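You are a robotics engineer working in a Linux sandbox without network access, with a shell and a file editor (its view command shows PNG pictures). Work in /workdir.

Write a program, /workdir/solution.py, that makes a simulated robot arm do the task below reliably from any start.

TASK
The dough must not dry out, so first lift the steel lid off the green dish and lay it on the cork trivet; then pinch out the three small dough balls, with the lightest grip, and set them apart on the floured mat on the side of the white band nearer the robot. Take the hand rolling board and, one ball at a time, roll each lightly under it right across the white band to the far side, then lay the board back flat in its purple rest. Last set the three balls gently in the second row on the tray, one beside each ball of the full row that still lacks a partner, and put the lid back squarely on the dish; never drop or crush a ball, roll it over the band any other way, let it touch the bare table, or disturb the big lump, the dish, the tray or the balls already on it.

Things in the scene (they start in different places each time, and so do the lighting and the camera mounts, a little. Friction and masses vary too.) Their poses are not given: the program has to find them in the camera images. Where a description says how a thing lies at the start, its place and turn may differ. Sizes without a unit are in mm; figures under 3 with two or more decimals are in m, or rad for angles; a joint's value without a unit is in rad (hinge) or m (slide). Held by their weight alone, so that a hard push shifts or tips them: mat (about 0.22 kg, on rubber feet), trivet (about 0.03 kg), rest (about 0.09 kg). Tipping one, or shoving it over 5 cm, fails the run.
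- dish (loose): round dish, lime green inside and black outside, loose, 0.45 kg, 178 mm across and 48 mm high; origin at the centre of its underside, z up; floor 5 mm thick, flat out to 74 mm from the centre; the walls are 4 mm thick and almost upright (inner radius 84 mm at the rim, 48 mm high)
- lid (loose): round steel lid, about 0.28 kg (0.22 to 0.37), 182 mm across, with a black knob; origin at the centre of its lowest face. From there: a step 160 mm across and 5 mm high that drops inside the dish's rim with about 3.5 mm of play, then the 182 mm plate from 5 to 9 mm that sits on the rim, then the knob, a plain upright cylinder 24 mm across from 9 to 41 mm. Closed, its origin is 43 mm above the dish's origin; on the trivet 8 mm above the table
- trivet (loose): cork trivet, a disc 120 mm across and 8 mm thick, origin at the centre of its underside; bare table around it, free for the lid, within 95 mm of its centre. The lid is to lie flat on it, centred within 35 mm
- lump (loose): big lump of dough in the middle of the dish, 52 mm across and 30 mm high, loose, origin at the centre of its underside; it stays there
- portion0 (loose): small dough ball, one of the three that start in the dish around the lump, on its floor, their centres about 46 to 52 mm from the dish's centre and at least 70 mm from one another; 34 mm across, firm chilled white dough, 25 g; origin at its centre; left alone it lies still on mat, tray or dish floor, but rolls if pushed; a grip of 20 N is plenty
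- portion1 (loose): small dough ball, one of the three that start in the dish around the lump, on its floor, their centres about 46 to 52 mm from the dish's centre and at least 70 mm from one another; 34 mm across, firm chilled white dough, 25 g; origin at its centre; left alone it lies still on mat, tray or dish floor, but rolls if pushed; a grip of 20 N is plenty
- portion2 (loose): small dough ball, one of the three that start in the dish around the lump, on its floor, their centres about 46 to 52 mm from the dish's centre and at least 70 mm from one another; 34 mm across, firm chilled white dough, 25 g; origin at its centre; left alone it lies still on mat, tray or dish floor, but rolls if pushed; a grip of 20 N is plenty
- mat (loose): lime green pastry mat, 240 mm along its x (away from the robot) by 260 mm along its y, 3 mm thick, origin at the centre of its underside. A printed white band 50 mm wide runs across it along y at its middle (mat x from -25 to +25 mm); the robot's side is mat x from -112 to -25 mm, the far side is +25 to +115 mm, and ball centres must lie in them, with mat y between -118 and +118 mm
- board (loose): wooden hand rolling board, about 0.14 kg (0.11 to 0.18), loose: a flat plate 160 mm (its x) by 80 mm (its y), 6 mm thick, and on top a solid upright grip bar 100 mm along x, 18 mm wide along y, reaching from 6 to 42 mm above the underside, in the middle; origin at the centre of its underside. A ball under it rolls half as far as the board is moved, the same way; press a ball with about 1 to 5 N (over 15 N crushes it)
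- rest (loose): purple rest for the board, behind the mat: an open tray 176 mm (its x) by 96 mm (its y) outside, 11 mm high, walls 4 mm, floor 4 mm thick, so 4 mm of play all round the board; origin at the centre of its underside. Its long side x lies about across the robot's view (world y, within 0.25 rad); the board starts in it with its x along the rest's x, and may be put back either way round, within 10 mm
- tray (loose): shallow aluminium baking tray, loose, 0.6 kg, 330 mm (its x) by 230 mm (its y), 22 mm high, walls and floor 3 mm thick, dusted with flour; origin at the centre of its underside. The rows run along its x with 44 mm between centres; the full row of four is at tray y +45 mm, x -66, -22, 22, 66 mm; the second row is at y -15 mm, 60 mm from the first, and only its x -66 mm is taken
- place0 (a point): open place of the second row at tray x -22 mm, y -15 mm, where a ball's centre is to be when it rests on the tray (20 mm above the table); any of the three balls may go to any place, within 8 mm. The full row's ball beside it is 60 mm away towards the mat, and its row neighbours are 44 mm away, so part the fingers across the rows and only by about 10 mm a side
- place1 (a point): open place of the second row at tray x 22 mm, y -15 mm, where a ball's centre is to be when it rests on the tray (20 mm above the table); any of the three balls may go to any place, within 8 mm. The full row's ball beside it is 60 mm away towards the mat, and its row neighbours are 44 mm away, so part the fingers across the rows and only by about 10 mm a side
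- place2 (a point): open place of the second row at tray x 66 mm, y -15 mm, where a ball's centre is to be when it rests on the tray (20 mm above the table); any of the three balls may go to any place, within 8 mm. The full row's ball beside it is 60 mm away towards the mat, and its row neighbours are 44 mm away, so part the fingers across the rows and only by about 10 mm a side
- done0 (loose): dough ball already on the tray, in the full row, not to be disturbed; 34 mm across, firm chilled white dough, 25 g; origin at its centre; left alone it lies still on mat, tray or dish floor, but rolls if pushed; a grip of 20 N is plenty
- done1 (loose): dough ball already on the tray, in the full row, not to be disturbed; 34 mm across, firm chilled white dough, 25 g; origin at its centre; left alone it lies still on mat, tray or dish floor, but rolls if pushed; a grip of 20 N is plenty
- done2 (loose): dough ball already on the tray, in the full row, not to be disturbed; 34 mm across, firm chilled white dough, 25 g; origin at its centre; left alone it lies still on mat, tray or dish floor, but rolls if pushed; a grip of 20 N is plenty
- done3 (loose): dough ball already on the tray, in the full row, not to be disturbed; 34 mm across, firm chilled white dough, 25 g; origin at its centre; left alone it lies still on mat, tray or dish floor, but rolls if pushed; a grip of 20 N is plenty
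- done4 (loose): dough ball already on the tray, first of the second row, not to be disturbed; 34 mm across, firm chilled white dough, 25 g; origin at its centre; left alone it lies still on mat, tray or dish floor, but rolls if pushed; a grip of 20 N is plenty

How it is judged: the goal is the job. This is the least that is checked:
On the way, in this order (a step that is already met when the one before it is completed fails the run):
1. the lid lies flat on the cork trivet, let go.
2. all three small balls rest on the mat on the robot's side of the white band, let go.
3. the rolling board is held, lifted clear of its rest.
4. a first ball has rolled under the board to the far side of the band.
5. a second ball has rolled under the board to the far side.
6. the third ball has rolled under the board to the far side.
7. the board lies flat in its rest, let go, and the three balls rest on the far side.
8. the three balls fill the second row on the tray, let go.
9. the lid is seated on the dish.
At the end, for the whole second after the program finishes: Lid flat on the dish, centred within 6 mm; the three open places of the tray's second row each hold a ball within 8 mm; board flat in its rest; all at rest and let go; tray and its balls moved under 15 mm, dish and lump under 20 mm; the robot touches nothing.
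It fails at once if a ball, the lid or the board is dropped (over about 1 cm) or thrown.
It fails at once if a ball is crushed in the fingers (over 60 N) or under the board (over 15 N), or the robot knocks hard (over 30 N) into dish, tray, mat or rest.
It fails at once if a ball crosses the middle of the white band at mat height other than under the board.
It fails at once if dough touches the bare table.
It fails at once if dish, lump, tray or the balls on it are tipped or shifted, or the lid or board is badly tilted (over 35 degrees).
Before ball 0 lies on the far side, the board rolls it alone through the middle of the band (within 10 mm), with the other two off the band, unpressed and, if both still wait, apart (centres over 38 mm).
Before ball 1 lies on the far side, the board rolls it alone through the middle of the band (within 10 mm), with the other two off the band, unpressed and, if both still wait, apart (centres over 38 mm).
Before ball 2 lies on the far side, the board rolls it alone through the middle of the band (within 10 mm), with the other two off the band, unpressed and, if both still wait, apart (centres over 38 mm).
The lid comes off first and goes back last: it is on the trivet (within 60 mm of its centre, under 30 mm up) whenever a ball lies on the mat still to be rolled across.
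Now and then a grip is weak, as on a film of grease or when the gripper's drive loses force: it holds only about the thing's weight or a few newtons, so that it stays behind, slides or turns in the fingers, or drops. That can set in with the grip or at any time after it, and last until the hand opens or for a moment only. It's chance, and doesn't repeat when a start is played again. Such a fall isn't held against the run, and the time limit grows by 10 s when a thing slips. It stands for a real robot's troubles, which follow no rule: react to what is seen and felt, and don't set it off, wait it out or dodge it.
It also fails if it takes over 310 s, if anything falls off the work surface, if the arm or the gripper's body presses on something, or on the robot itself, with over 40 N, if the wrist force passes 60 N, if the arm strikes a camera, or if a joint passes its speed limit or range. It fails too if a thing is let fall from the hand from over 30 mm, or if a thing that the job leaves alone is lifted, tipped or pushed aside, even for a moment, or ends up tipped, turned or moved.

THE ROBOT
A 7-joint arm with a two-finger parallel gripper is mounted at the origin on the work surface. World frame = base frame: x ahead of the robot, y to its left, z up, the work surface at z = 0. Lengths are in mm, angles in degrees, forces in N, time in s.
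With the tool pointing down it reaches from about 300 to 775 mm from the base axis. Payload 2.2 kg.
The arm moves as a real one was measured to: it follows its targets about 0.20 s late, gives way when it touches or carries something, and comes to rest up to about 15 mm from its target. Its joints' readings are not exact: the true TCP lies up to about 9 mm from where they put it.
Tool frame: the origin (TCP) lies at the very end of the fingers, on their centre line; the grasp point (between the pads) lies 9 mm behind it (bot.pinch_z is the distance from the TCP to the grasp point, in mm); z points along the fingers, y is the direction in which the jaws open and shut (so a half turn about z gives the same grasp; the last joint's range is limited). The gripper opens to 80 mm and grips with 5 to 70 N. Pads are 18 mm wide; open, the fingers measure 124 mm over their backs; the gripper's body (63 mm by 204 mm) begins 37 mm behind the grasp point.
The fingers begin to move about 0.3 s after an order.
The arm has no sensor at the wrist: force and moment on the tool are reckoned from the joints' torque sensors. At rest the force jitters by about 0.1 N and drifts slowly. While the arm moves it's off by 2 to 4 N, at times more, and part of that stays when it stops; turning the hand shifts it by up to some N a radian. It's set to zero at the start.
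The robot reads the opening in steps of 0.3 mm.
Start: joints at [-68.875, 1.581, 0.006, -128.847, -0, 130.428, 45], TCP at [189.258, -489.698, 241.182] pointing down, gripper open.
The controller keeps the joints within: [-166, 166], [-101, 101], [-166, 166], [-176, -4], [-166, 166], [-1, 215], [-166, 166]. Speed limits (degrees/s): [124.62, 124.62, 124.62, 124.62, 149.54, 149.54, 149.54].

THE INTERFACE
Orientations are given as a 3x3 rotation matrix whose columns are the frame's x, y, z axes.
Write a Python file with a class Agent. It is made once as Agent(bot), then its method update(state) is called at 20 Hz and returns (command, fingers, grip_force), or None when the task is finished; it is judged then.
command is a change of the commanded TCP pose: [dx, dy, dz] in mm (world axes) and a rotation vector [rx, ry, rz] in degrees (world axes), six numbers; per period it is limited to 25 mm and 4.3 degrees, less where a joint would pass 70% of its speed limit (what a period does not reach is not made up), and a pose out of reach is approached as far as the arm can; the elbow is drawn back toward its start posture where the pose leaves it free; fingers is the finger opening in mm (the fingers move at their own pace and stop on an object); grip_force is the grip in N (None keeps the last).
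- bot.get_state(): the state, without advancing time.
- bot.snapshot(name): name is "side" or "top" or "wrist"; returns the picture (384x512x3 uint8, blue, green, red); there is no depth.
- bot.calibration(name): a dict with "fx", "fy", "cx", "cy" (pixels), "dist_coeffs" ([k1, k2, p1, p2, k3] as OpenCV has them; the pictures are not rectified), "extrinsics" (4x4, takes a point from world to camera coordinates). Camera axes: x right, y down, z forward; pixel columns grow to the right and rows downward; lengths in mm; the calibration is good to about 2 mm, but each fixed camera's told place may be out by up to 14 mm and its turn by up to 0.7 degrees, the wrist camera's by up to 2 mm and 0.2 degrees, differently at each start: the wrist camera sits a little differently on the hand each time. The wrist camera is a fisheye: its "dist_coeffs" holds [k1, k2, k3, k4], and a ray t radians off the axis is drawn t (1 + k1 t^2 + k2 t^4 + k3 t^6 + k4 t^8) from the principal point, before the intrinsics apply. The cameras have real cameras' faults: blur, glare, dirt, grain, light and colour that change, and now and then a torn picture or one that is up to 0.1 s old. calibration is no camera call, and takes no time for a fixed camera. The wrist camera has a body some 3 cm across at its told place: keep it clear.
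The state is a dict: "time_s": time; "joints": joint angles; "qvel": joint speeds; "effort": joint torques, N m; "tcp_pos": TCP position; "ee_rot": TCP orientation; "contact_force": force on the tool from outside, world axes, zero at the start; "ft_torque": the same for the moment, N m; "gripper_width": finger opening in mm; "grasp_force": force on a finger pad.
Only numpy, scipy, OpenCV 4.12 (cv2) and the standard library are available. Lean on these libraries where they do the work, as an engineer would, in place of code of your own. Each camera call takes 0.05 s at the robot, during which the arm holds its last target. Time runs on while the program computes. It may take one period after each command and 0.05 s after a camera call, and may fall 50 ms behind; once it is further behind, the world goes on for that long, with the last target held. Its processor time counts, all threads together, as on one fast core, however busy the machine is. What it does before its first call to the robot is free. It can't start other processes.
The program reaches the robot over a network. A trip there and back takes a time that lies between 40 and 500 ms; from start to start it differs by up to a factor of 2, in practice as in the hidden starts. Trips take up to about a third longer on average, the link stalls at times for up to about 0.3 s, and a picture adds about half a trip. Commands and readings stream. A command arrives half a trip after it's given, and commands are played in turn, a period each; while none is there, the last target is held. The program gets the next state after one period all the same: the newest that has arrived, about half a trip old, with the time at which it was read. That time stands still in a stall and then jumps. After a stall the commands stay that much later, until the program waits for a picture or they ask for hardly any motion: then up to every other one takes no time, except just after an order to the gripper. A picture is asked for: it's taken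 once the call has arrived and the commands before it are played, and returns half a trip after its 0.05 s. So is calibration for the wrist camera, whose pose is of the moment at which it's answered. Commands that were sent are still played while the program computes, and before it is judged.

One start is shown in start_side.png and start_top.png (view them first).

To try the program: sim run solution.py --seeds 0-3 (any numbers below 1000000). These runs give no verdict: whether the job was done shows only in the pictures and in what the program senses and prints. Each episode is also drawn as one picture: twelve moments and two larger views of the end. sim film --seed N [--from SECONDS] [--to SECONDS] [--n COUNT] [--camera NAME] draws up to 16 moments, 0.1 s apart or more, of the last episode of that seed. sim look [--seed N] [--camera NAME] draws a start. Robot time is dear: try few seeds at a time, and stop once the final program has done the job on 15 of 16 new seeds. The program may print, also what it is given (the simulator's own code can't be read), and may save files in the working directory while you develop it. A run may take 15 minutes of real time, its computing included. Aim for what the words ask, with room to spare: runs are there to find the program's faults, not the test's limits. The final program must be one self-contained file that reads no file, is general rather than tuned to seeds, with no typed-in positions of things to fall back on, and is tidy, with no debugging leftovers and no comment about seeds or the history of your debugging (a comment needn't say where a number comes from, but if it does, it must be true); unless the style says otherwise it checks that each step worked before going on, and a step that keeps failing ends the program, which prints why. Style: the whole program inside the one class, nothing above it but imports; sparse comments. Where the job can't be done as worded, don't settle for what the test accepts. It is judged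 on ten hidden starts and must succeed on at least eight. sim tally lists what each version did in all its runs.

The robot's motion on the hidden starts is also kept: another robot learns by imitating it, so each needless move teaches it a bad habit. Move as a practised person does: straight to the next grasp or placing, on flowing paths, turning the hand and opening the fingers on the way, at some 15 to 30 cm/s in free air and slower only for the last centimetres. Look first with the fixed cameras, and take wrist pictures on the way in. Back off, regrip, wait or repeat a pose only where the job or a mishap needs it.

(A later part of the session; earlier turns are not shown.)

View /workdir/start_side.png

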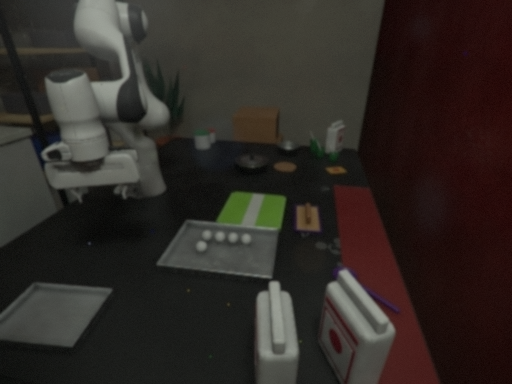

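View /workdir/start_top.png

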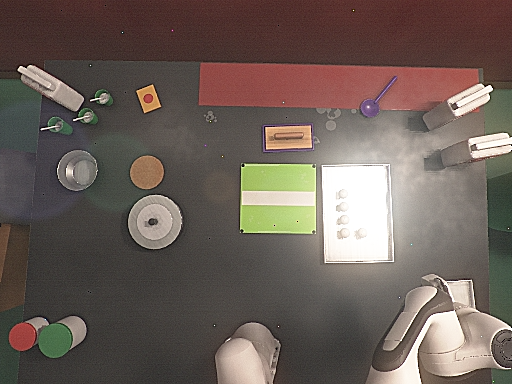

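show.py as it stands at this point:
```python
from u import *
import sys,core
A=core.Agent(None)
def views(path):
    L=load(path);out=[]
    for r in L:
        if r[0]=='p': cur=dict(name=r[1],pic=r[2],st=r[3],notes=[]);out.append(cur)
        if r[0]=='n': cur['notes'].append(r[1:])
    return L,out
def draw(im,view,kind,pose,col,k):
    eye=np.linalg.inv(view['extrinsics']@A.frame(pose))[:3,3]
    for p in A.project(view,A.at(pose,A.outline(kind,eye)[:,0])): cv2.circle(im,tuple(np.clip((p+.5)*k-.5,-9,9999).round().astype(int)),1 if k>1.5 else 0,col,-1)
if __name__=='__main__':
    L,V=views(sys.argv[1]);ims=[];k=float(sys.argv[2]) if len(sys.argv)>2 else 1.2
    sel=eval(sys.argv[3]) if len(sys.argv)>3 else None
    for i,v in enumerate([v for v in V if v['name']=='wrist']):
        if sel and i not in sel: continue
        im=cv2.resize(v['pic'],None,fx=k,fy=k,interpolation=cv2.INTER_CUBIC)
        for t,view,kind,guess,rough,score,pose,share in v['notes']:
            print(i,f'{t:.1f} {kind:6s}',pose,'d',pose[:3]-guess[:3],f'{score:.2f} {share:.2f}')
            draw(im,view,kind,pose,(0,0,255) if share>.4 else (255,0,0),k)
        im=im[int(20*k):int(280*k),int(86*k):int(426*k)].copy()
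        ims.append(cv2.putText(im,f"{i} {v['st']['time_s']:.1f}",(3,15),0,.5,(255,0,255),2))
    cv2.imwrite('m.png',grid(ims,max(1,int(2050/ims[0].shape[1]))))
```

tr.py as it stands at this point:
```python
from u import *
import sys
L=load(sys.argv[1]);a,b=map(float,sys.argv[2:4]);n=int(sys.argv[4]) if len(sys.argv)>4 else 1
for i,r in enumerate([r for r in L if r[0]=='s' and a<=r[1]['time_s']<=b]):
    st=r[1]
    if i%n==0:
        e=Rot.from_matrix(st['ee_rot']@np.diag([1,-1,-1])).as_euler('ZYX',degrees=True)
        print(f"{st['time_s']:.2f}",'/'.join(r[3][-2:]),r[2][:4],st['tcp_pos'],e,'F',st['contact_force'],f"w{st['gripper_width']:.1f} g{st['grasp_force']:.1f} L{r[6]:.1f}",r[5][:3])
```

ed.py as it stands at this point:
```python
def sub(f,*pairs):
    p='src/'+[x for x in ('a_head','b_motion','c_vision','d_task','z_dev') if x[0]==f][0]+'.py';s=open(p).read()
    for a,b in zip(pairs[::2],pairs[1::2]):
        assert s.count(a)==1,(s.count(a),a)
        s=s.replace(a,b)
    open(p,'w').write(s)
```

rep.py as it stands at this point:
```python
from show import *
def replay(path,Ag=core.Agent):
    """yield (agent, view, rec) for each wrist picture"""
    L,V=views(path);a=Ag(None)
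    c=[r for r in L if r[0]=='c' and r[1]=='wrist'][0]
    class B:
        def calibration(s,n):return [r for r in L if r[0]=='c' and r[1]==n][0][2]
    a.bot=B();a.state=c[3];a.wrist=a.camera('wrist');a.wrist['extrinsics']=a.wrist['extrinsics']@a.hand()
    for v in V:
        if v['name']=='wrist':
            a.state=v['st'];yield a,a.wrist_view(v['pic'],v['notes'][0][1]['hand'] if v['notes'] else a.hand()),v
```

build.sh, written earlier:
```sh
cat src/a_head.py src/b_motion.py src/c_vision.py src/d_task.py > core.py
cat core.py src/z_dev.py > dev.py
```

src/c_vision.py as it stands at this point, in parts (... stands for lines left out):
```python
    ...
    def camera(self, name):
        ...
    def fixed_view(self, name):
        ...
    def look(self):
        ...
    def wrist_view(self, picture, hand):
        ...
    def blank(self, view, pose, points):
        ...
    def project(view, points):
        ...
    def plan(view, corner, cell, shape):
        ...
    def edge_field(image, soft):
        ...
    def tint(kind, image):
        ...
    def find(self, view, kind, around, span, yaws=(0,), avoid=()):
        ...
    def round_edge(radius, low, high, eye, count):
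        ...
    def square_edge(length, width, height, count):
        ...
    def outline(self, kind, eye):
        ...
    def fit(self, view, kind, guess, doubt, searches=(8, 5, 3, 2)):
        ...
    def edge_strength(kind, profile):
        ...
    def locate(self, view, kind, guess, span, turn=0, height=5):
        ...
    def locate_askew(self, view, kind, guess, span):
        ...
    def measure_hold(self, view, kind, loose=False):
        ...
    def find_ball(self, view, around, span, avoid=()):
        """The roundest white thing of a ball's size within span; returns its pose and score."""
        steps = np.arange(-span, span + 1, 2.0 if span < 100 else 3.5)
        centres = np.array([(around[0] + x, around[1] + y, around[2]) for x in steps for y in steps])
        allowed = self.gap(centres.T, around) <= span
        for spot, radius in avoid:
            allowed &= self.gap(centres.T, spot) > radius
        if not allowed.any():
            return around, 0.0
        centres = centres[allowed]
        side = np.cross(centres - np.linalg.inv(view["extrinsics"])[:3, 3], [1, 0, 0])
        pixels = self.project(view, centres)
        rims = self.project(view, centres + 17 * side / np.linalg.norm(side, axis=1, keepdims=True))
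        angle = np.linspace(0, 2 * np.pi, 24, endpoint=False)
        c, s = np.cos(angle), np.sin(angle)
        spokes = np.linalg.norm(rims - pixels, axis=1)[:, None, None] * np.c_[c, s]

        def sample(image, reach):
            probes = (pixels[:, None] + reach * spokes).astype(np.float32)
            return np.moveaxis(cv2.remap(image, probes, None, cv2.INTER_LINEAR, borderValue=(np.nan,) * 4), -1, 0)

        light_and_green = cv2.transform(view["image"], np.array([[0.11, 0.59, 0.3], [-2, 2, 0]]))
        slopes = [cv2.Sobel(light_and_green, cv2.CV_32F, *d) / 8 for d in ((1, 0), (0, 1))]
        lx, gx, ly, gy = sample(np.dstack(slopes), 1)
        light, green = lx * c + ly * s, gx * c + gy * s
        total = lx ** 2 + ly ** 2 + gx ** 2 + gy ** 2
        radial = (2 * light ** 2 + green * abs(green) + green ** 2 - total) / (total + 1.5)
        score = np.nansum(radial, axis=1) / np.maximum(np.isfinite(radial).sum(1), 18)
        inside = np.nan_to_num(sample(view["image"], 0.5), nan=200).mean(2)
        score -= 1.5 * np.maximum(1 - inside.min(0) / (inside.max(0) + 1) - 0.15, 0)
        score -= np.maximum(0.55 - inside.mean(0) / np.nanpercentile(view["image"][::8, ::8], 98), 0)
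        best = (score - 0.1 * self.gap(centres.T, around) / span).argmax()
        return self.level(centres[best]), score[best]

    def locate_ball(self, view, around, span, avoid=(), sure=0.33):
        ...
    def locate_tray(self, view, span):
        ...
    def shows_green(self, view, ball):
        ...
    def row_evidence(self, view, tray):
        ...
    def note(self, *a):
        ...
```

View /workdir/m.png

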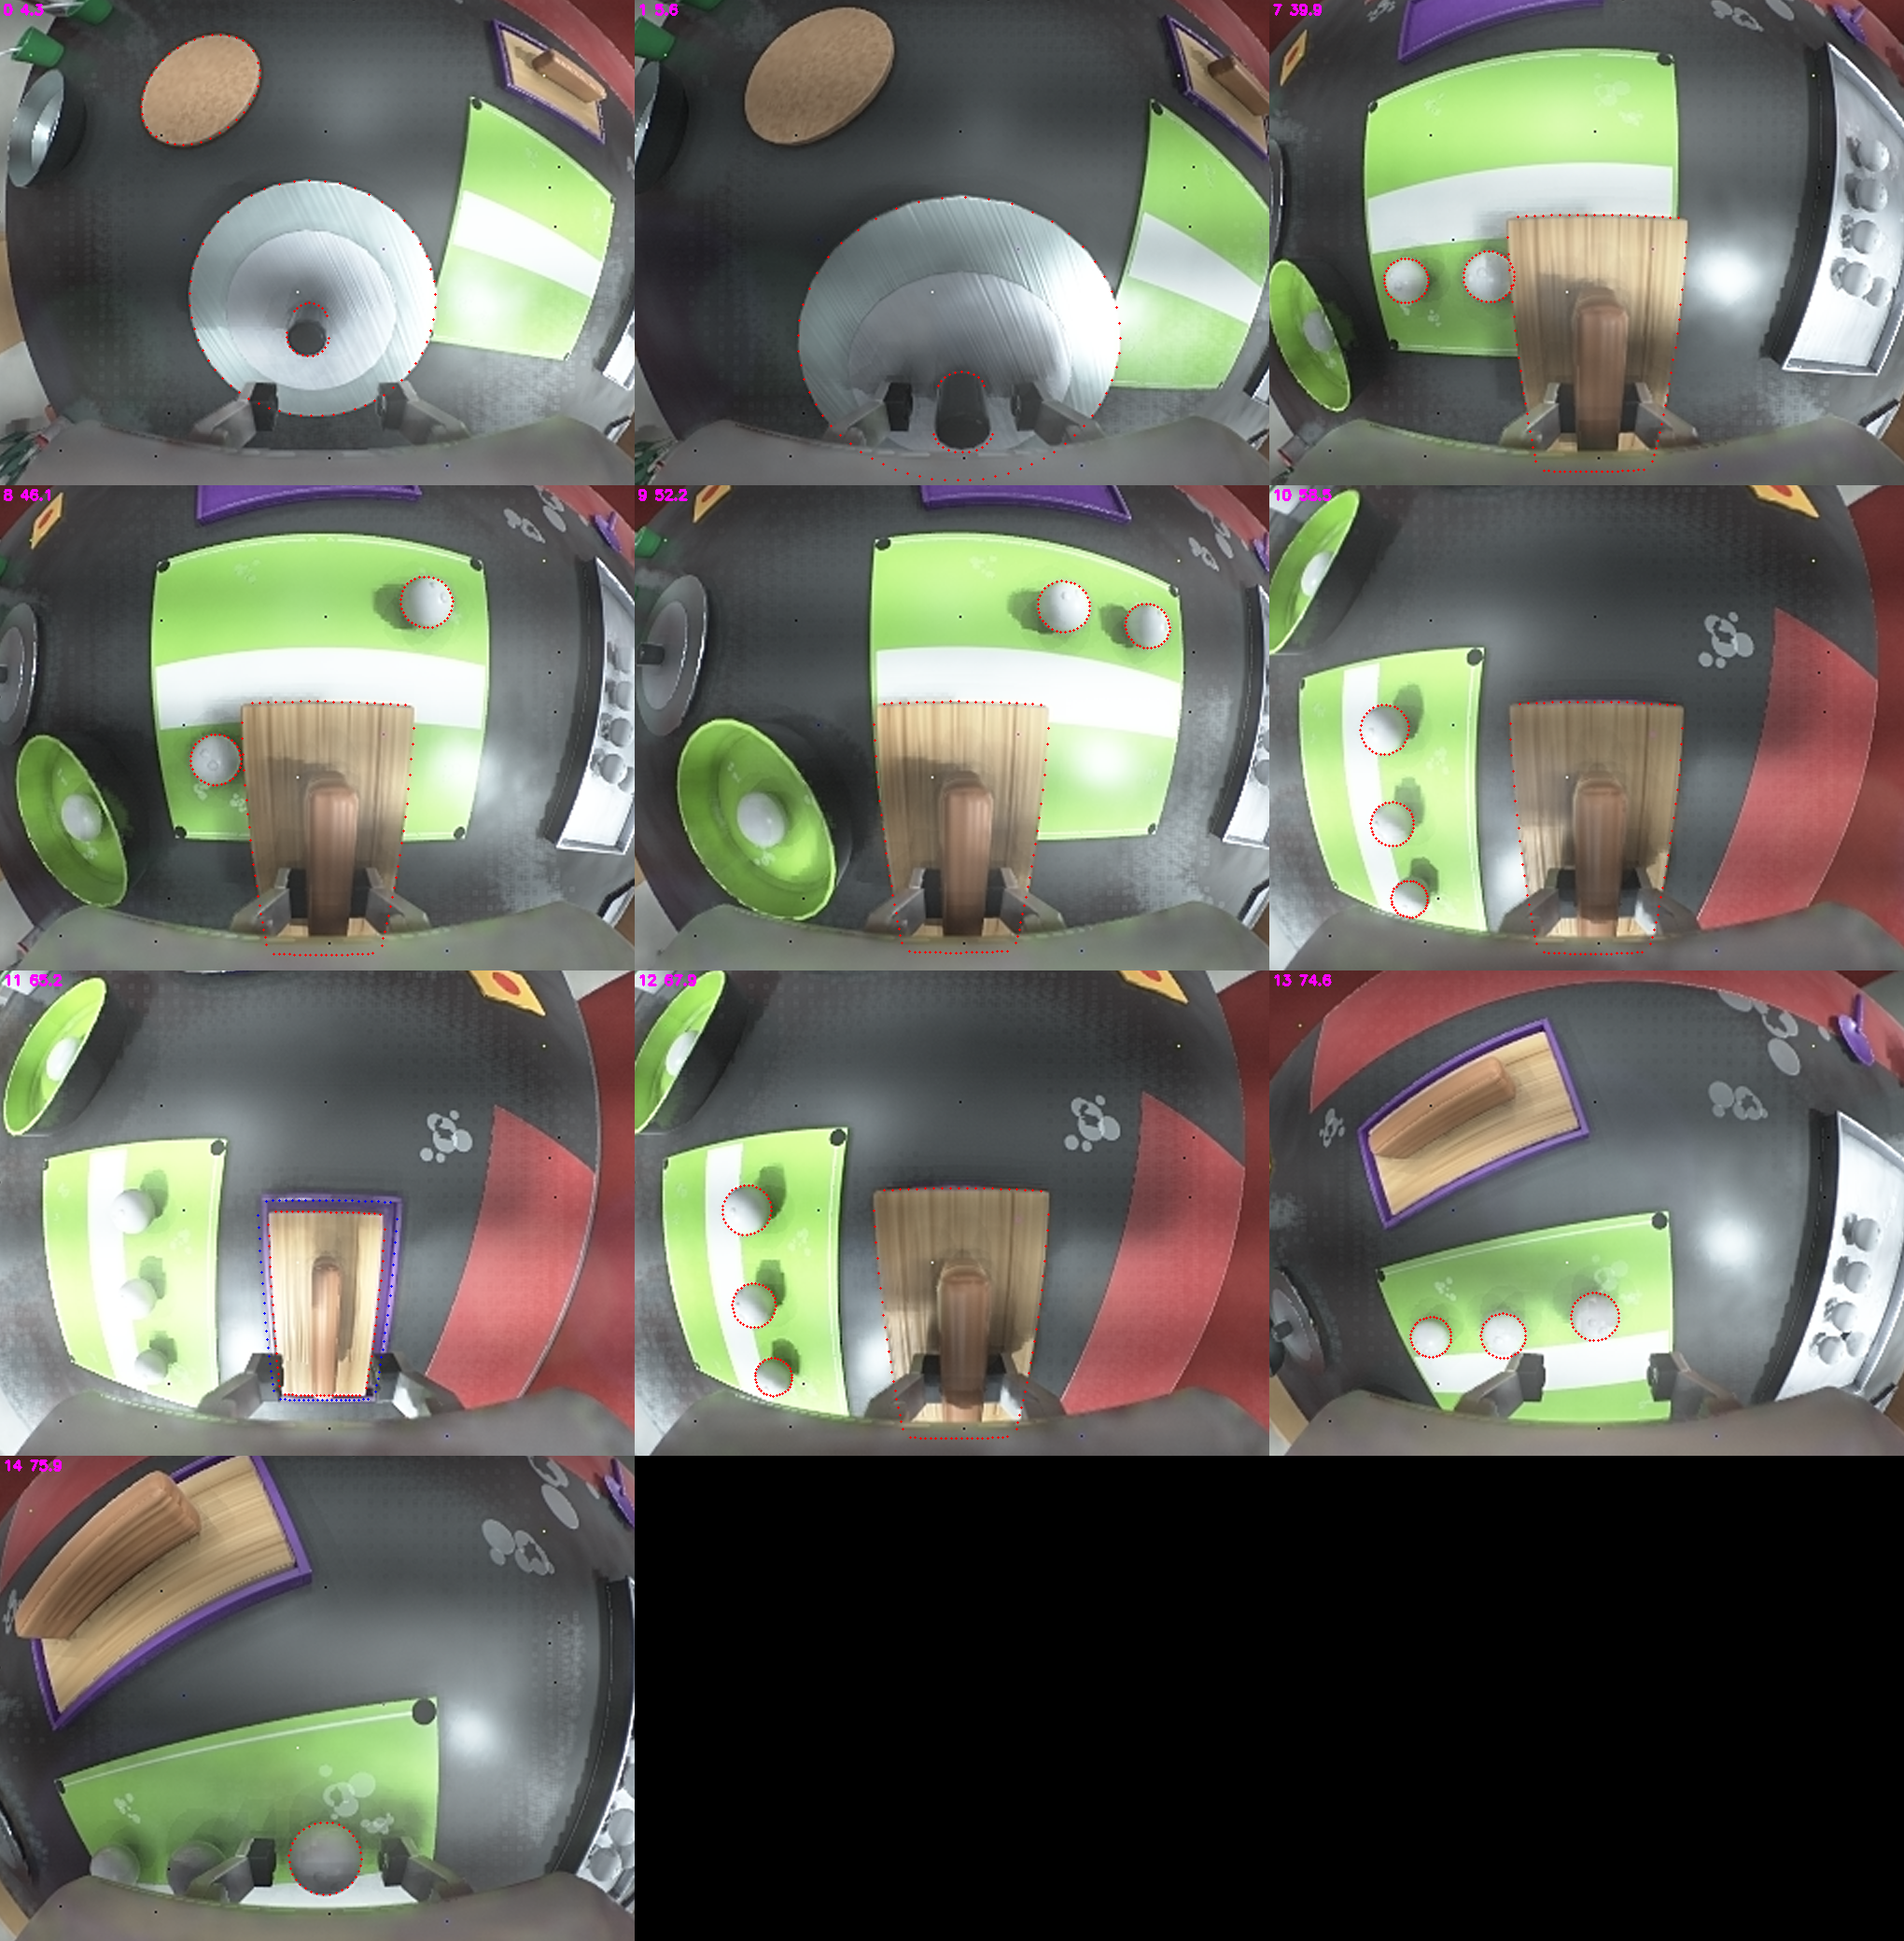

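```bash
cd /workdir && python3 show.py d/r19343507.pkl 2 "list(range(3,12))"; python3 tr.py d/r19343507.pkl 20.5 24 2
```

View /workdir/m.png

```text
3 11.0 lid    [572.7 367.5  11.6  13.   -0.1  -1.2] d [ -1.2  -5.5 -34.4] 1.07 0.98
3 11.0 lid    [572.7 367.5  11.6  13.   -0.1  -1.1] d [ -1.2  -5.5 -34.3] 0.81 0.98
3 11.0 lid    [572.8 367.4  11.5  13.   -0.1  -1.1] d [ -1.2  -5.5 -34.4] 0.47 0.96
4 12.1 lid    [571.6 368.6  13.2  13.   -0.7  -0.8] d [-1.2  1.2  1.7] 0.59 0.73
4 12.1 lid    [571.5 368.6  13.3  13.   -0.8  -0.8] d [-1.2  1.2  1.7] 0.42 0.73
4 12.1 lid    [572.9 355.7  51.7  13.  -12.6 -11.4] d [  0.2 -11.8  40.2] 0.35 0.35
5 13.7 dish   [392.7 281.2   4.9   0.    0.    0. ] d [-0.5  0.4  2. ] 0.65 1.00
5 13.7 ball   [442.5 275.5  26.9   0.    0.    0. ] d [49.9 -5.7  0. ] 0.95 0.86
5 13.7 ball   [375.3 326.4  26.9   0.    0.    0. ] d [-17.4  45.2   0. ] 0.78 0.79
5 13.7 ball   [366.5 238.   26.9   0.    0.    0. ] d [-26.2 -43.2   0. ] 0.77 0.81
5 13.7 lid    [570.4 374.2  14.1  13.    0.    0. ] d [-1.8  1.5  1.7] 1.02 0.86
6 19.1 ball   [307.6 148.8  22.9   0.    0.    0. ] d [-119.   -11.6    0. ] 0.78 0.69
7 19.4 ball   [307.1 148.8  22.9   0.    0.    0. ] d [-119.5  -11.6    0. ] 0.78 0.61
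7 19.4 ball   [375.7 322.8  26.9   0.    0.    0. ] d [ 0.4 -3.6  0. ] 0.74 0.89
7 19.4 ball   [362.6 235.6  26.9   0.    0.    0. ] d [-3.9 -2.4  0. ] 0.82 0.94
8 20.9 ball   [285.7 142.   19.9   0.    0.    0. ] d [-21.4  -6.7   0. ] 0.67 0.61
9 24.7 ball   [396.3 243.9  22.9   0.    0.    0. ] d [110.3 101.5   0. ] 0.81 0.92
10 25.1 ball   [396.3 244.4  22.9   0.    0.    0. ] d [110.3 102.1   0. ] 0.79 0.83
10 25.1 ball   [372.9 328.7  26.9   0.    0.    0. ] d [-2.4  2.3  0. ] 0.87 0.72
10 25.1 ball   [360.5 240.1  26.9   0.    0.    0. ] d [-6.   2.2  0. ] 0.86 0.78
11 26.6 ball   [361.8 239.5  26.9   0.    0.    0. ] d [-4.7  1.5  0. ] 0.84 0.94
20.50 sight_ball/observe [307.1 148.8  71.9  -3.4] [312.  148.8  82.4] [-3.5 -0.4 -0.1] F [ 0.7 -2.5  0.7] w52.1 g0.0 L0.0 [2.6 1.  2.3]
20.60 sight_ball/observe [307.1 148.8  71.9  -3.4] [310.4 148.3  75.7] [-3.5 -0.2 -0.1] F [ 0.9 -2.2  0.7] w52.1 g0.0 L0.0 [2.2 1.  2.3]
20.70 sight_ball/observe [307.1 148.8  71.9  -3.4] [309.1 147.9  72.3] [-3.5  0.  -0.2] F [ 0.2 -2.1  0.4] w52.1 g0.0 L0.0 [1.9 1.1 2.3]
20.92 take_ball/pick_up [305.1 148.2  71.8  -3.4] [308.4 148.   71.5] [-3.4  0.1 -0.2] F [ 0.8 -2.1  0.7] w52.1 g0.0 L0.0 [1.8 1.2 2.4]
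21.02 take_ball/pick_up [296.4 145.4  68.5  -3.4] [308.4 148.1  71.5] [-3.4  0.1 -0.2] F [ 0.7 -2.1  0.7] w52.1 g0.0 L0.0 [1.6 1.2 2.4]
21.12 take_ball/pick_up [287.6 142.6  59.3  -3.4] [307.  147.7  71.1] [-3.4  0.1 -0.2] F [ 2.  -1.7  0.5] w52.1 g0.0 L0.0 [1.5 1.4 2.5]
21.22 take_ball/pick_up [285.7 142.   46.9  -3.4] [300.5 145.6  69.1] [-3.4  0.2 -0.2] F [ 1.1 -2.7  0.8] w52.1 g0.0 L0.0 [1.7 1.6 2.7]
21.32 take_ball/pick_up [285.7 142.   34.1  -3.4] [292.6 143.3  63.7] [-3.4  0.1 -0.1] F [ 0.6 -2.2  1.4] w52.1 g0.0 L0.0 [1.6 1.6 2.9]
21.42 take_ball/pick_up [285.7 142.   22.5  -3.4] [289.4 143.7  55.7] [-3.4 -0.1  0. ] F [ 0.7 -2.9  1. ] w52.1 g0.0 L0.0 [1.4 1.5 2.9]
21.52 take_ball/pick_up [285.7 142.   16.3  -3.4] [288.7 144.3  45.1] [-3.4 -0.1  0.1] F [-0.2 -2.4  1.5] w52.1 g0.0 L0.0 [1.2 1.3 2.9]
21.62 take_ball/pick_up [285.7 142.   13.4  -3.4] [288.3 143.9  33.1] [-3.5 -0.1  0.1] F [ 0.4 -2.5  0.1] w52.1 g0.0 L0.0 [1.  1.2 2.9]
21.72 take_ball/pick_up [285.7 142.   12.   -3.4] [287.7 143.1  23.1] [-3.5  0.   0.1] F [ 0.3 -2.4  1.2] w52.1 g0.0 L0.0 [0.8 1.1 2.9]
21.82 pick_up/close [285.7 142.   11.9  -3.4] [286.8 142.5  16.7] [-3.5  0.1  0.1] F [ 1.5 -2.4  1.7] w52.1 g0.0 L0.0 [0.8 1.1 2.9]
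21.92 pick_up/close [285.7 142.   11.9  -3.4] [286.2 142.3  13.3] [-3.5  0.1  0.1] F [ 1.  -2.1  1. ] w52.1 g0.0 L0.0 [0.8 1.1 2.9]
22.02 pick_up/close [285.7 142.   11.9  -3.4] [285.9 142.2  12.2] [-3.5  0.1  0.1] F [ 1.  -2.3  1.1] w52.1 g0.0 L0.0 [0.8 1.1 2.9]
22.12 pick_up/close [285.7 142.   11.9  -3.4] [285.9 142.3  12.2] [-3.5  0.1  0.1] F [ 0.9 -2.3  1.2] w52.1 g0.0 L0.0 [0.8 1.1 2.9]
22.22 pick_up/close [285.7 142.   11.9  -3.4] [286.  142.4  12.2] [-3.5  0.1  0.1] F [ 1.  -2.2  1.2] w49.2 g0.0 L0.0 [0.8 1.1 2.9]
22.32 pick_up/close [285.7 142.   11.9  -3.4] [286.  142.3  12.2] [-3.5  0.1  0.1] F [ 1.1 -2.3  1.2] w40.4 g0.0 L0.0 [0.8 1.1 2.9]
22.42 pick_up/close [285.7 142.   11.9  -3.4] [286.  142.3  12.2] [-3.5  0.1  0.1] F [ 1.1 -2.2  1.2] w30.6 g0.0 L0.0 [0.7 1.1 2.9]
22.52 note_loss/release [285.7 142.   12.2  -3.4] [286.  142.3  12.2] [-3.5  0.1  0.1] F [ 1.  -2.2  1.2] w20.5 g0.0 L0.0 [0.7 1.1 2.9]
22.62 note_loss/release [285.7 142.   12.2  -3.4] [286.  142.3  12.2] [-3.4  0.1  0.1] F [ 1.1 -2.3  1.1] w10.6 g0.0 L0.0 [0.7 1.1 2.9]
22.72 note_loss/release [285.7 142.   12.2  -3.4] [286.  142.4  12.2] [-3.4  0.1  0.1] F [ 1.1 -2.3  1.2] w2.1 g0.0 L0.0 [0.7 1.1 2.9]
22.82 note_loss/release [285.7 142.   12.2  -3.4] [286.  142.3  12.2] [-3.4  0.1  0.1] F [ 1.  -2.2  1. ] w0.5 g0.0 L0.0 [0.7 1.1 2.9]
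22.92 note_loss/release [285.7 142.   12.2  -3.4] [286.  142.3  12.2] [-3.4  0.1  0.1] F [ 1.1 -2.3  1.1] w7.5 g0.0 L0.0 [0.7 1.1 2.9]
23.02 note_loss/release [285.7 142.   12.2  -3.4] [286.  142.3  12.2] [-3.4  0.1  0.1] F [ 1.  -2.3  1.1] w17.1 g0.0 L0.0 [0.7 1.1 2.9]
23.12 note_loss/release [285.7 142.   12.2  -3.4] [286.  142.4  12.2] [-3.4  0.1  0.1] F [ 1.  -2.3  1.1] w26.9 g0.0 L0.0 [0.7 1.1 2.9]
23.22 note_loss/release [285.7 142.   12.2  -3.4] [286.  142.4  12.2] [-3.4  0.1  0.1] F [ 1.1 -2.4  1.1] w37.0 g0.0 L0.0 [0.7 1.1 2.9]
23.31 travel/wait [285.7 142.   12.3  -3.4] [286.  142.4  12.2] [-3.4  0.1  0.1] F [ 1.  -2.4  1.1] w46.1 g0.0 L0.0 [0.7 1.1 2.9]
23.42 travel/wait [285.7 142.   14.4  -3.4] [286.  142.4  12.2] [-3.4  0.1  0.1] F [ 1.  -2.3  1.1] w49.5 g0.0 L0.0 [0.7 1.1 2.9]
23.52 travel/wait [285.7 142.   21.5  -3.4] [286.  142.4  12.2] [-3.4  0.1  0.1] F [ 1.  -2.3  1. ] w50.0 g0.0 L0.0 [0.7 1.  2.9]
23.62 travel/wait [285.5 142.   34.8  -3.4] [286.6 142.6  13.3] [-3.4  0.   0.1] F [ 0.7 -2.3 -0. ] w50.0 g0.0 L0.0 [0.6 1.  2.9]
23.72 observe/finish [280.9 142.4  52.9  -3.4] [286.5 142.9  18. ] [-3.4  0.   0.1] F [ 1.  -2.7 -1.4] w50.0 g0.0 L0.0 [0.4 0.9 2.8]
23.82 observe/finish [270.7 143.1  72.7  -3.4] [285.7 144.3  28.2] [-3.4  0.2  0.2] F [ 1.2 -3.2 -0.8] w50.0 g0.0 L0.0 [0.4 0.6 2.7]
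23.92 observe/finish [262.7 143.7  92.5  -3.4] [283.1 145.2  44.2] [-4.   0.4  0. ] F [ 0.8 -2.7 -1.6] w50.0 g0.0 L0.0 [0.5 0.3 2.7]
```

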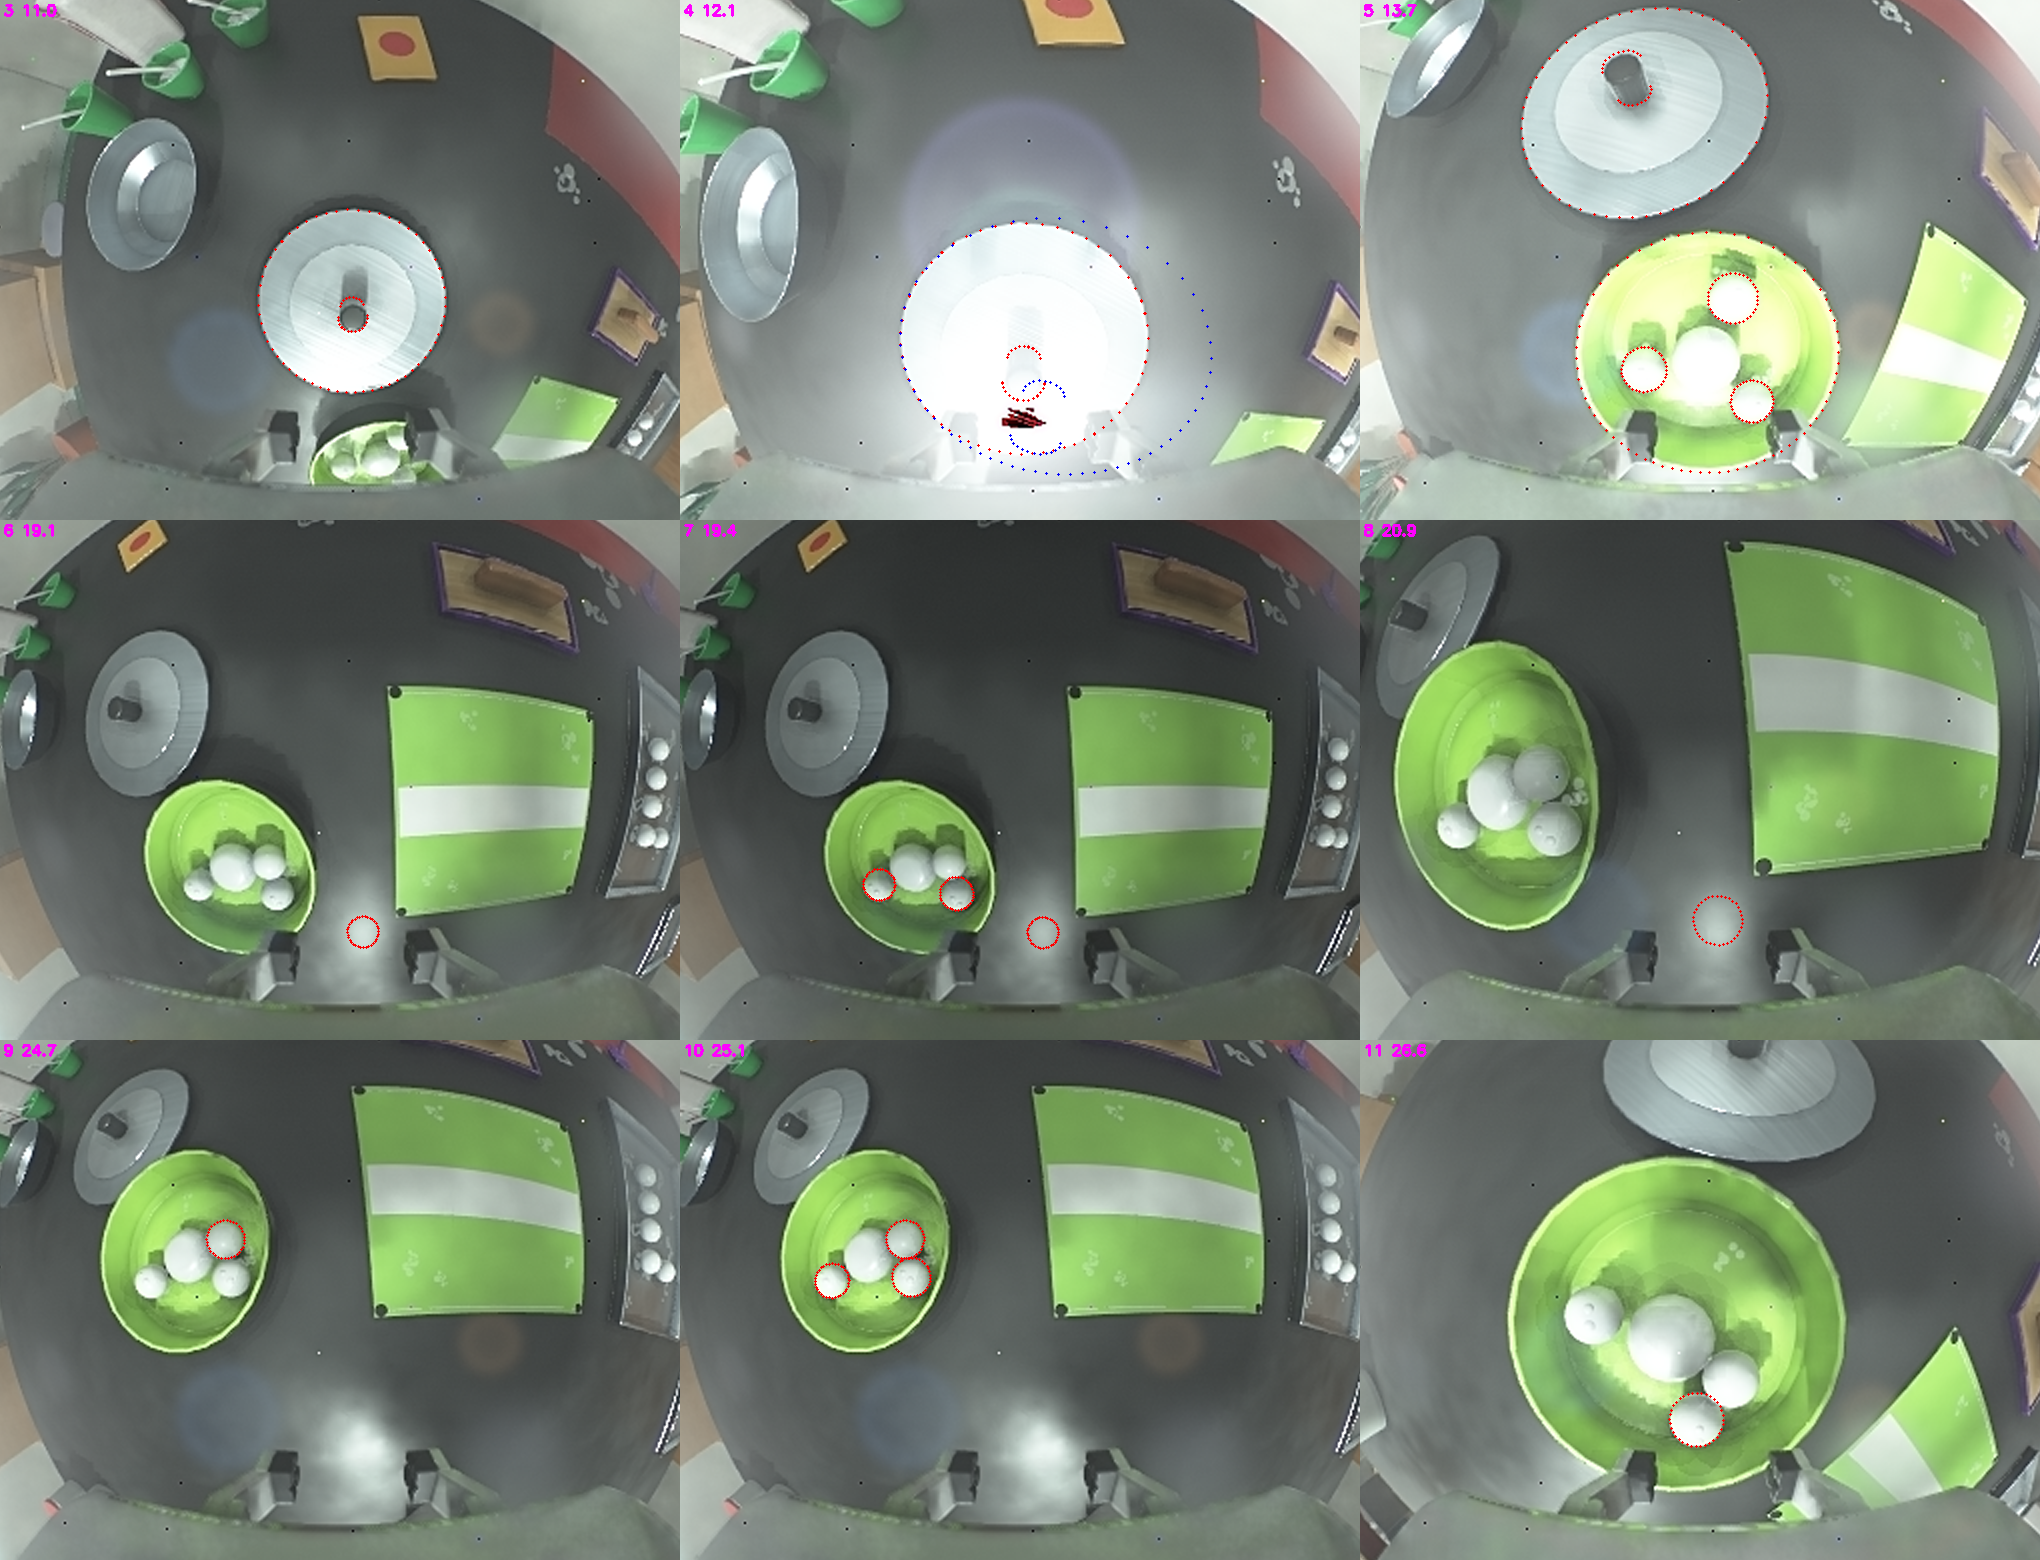

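```bash
cd /workdir && cat > e7.py <<'EOF'
from ed import sub
sub('c','''        lx, gx, ly, gy = sample(np.dstack(slopes), 1)
        light, green = lx * c + ly * s, gx * c + gy * s
        total = lx ** 2 + ly ** 2 + gx ** 2 + gy ** 2
        radial = (2 * light ** 2 + green * abs(green) + green ** 2 - total) / (total + 1.5)
        score = np.nansum(radial, axis=1) / np.maximum(np.isfinite(radial).sum(1), 18)
''','''
        def roundness(reach):
            lx, gx, ly, gy = sample(np.dstack(slopes), reach)
            light, green = lx * c + ly * s, gx * c + gy * s
            total = lx ** 2 + ly ** 2 + gx ** 2 + gy ** 2
            radial = (2 * light ** 2 + green * abs(green) + green ** 2 - total) / (total + 1.5)
            return np.nansum(radial, axis=1) / np.maximum(np.isfinite(radial).sum(1), 18)

        score = roundness(1)
        if span > 100:
            # A spot of glare is round too, but fades instead of ending.
            score -= np.maximum(roundness(1.5) - 0.2, 0)
''')
EOF
python3 e7.py; sh build.sh; cat > st.py <<'EOF'
from rep import *
np.set_printoptions(precision=1,suppress=True,linewidth=200)
for name in "r19343507 r19342030 r19055496 r19055018 r19055388 r18763104 r18762029 r18762939 r18375734 r18375180".split():
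    S=[r for r in load('d/'+name+'.pkl') if r[0]=='s']
    for a,v,rec in replay('d/'+name+'.pkl'):
        n=[x for x in rec['notes'] if x[2]=='ball']
        if n and a.pose(v['hand'])[2]>140:
            n=n[0];p,s=a.find_ball(v,n[6],101,[]); 
            q,s2=a.find_ball(v,n[6],101,[(np.r_[n[6][:2]+80*np.array([np.cos(k),np.sin(k)])],70) for k in np.arange(0,6.28,.3)])
            print(name,round(n[0],1),n[6][:2],'old',round(float(n[5]),2),'new at same',q[:2],round(float(s2),2),'best',p[:2],round(float(s),2))
S=[r for r in load('d/r19343507.pkl') if r[0]=='s']
k=int(np.argmax([r[1]['contact_force'][2] for r in S]));print(S[k][1]['time_s'],S[k][3])
EOF
python3 st.py
```

```text
r19343507 19.1 [307.6 148.8] old 0.78 new at same [311.6 152.8] 0.19 best [357.1 236.8] 0.81
r19343507 19.4 [307.1 148.8] old 0.78 new at same [311.1 152.8] 0.2 best [353.1 236.8] 0.77
r19343507 24.7 [396.3 243.9] old 0.81 new at same [396.8 244.4] 0.88 best [396.8 244.4] 0.88
r19343507 25.1 [396.3 244.4] old 0.79 new at same [396.8 244.9] 0.89 best [396.8 244.9] 0.89
r19342030 79.6 [ 519.5 -247.7] old 0.88 new at same [ 520.  -247.2] 0.87 best [ 520.  -247.2] 0.87
r19342030 80.0 [ 519.7 -247.2] old 0.88 new at same [ 520.2 -246.7] 0.76 best [ 520.2 -246.7] 0.76
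r19055496 68.4 [ 520.1 -247.7] old 0.89 new at same [ 520.6 -247.2] 0.88 best [ 520.6 -247.2] 0.88
r19055496 68.8 [ 520.4 -247.4] old 0.88 new at same [ 520.9 -246.9] 0.77 best [ 520.9 -246.9] 0.77
r19055018 18.3 [ 437.4 -120.6] old 0.93 new at same [ 434.4 -116.6] 0.9 best [ 434.4 -116.6] 0.9
r19055018 18.6 [ 437.2 -121. ] old 0.93 new at same [ 434.2 -117. ] 0.75 best [ 434.2 -117. ] 0.75
r19055388 52.0 [ 461.7 -129. ] old 0.68 new at same [ 462.2 -128.5] 0.66 best [434.2 -62. ] 0.95
r19055388 52.3 [ 459.5 -128.9] old 0.68 new at same [ 463.5 -128.4] 0.62 best [432.  -61.9] 0.97
r18763104 17.8 [378.9  82.3] old 0.91 new at same [379.4  82.8] 0.87 best [379.4  82.8] 0.87
r18763104 18.2 [378.8  82.3] old 0.92 new at same [379.3  82.8] 0.95 best [379.3  82.8] 0.95
r18762029 79.5 [ 477.2 -499.7] old 0.75 new at same [ 477.7 -499.2] 0.77 best [ 477.7 -499.2] 0.77
r18762029 79.8 [ 466.3 -315.7] old 0.65 new at same [ 466.8 -322.2] 0.73 best [ 466.8 -329.2] 0.8
r18762029 80.2 [ 466.6 -315.6] old 0.79 new at same [ 467.1 -315.1] 0.67 best [ 467.1 -315.1] 0.67
r18762939 18.0 [433.8 -97.7] old 0.96 new at same [437.8 -97.2] 0.82 best [437.8 -97.2] 0.82
r18762939 18.4 [434.  -97.5] old 0.96 new at same [438. -97.] 0.83 best [438. -97.] 0.83
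r18375734 19.9 [434.2 -97.8] old 0.96 new at same [ 434.7 -100.8] 0.94 best [ 434.7 -100.8] 0.94
r18375734 20.3 [433.9 -97.8] old 0.96 new at same [437.9 -97.3] 0.79 best [437.9 -97.3] 0.79
r18375180 17.3 [423.7 282.3] old 0.9 new at same [424.2 282.8] 0.92 best [424.2 282.8] 0.92
r18375180 17.7 [423.4 281.9] old 0.92 new at same [423.9 282.4] 0.92 best [423.9 282.4] 0.92
51.8583 ['roll_all', 'keep_at', 'roll_balls', 'pick_up', 'close']
```

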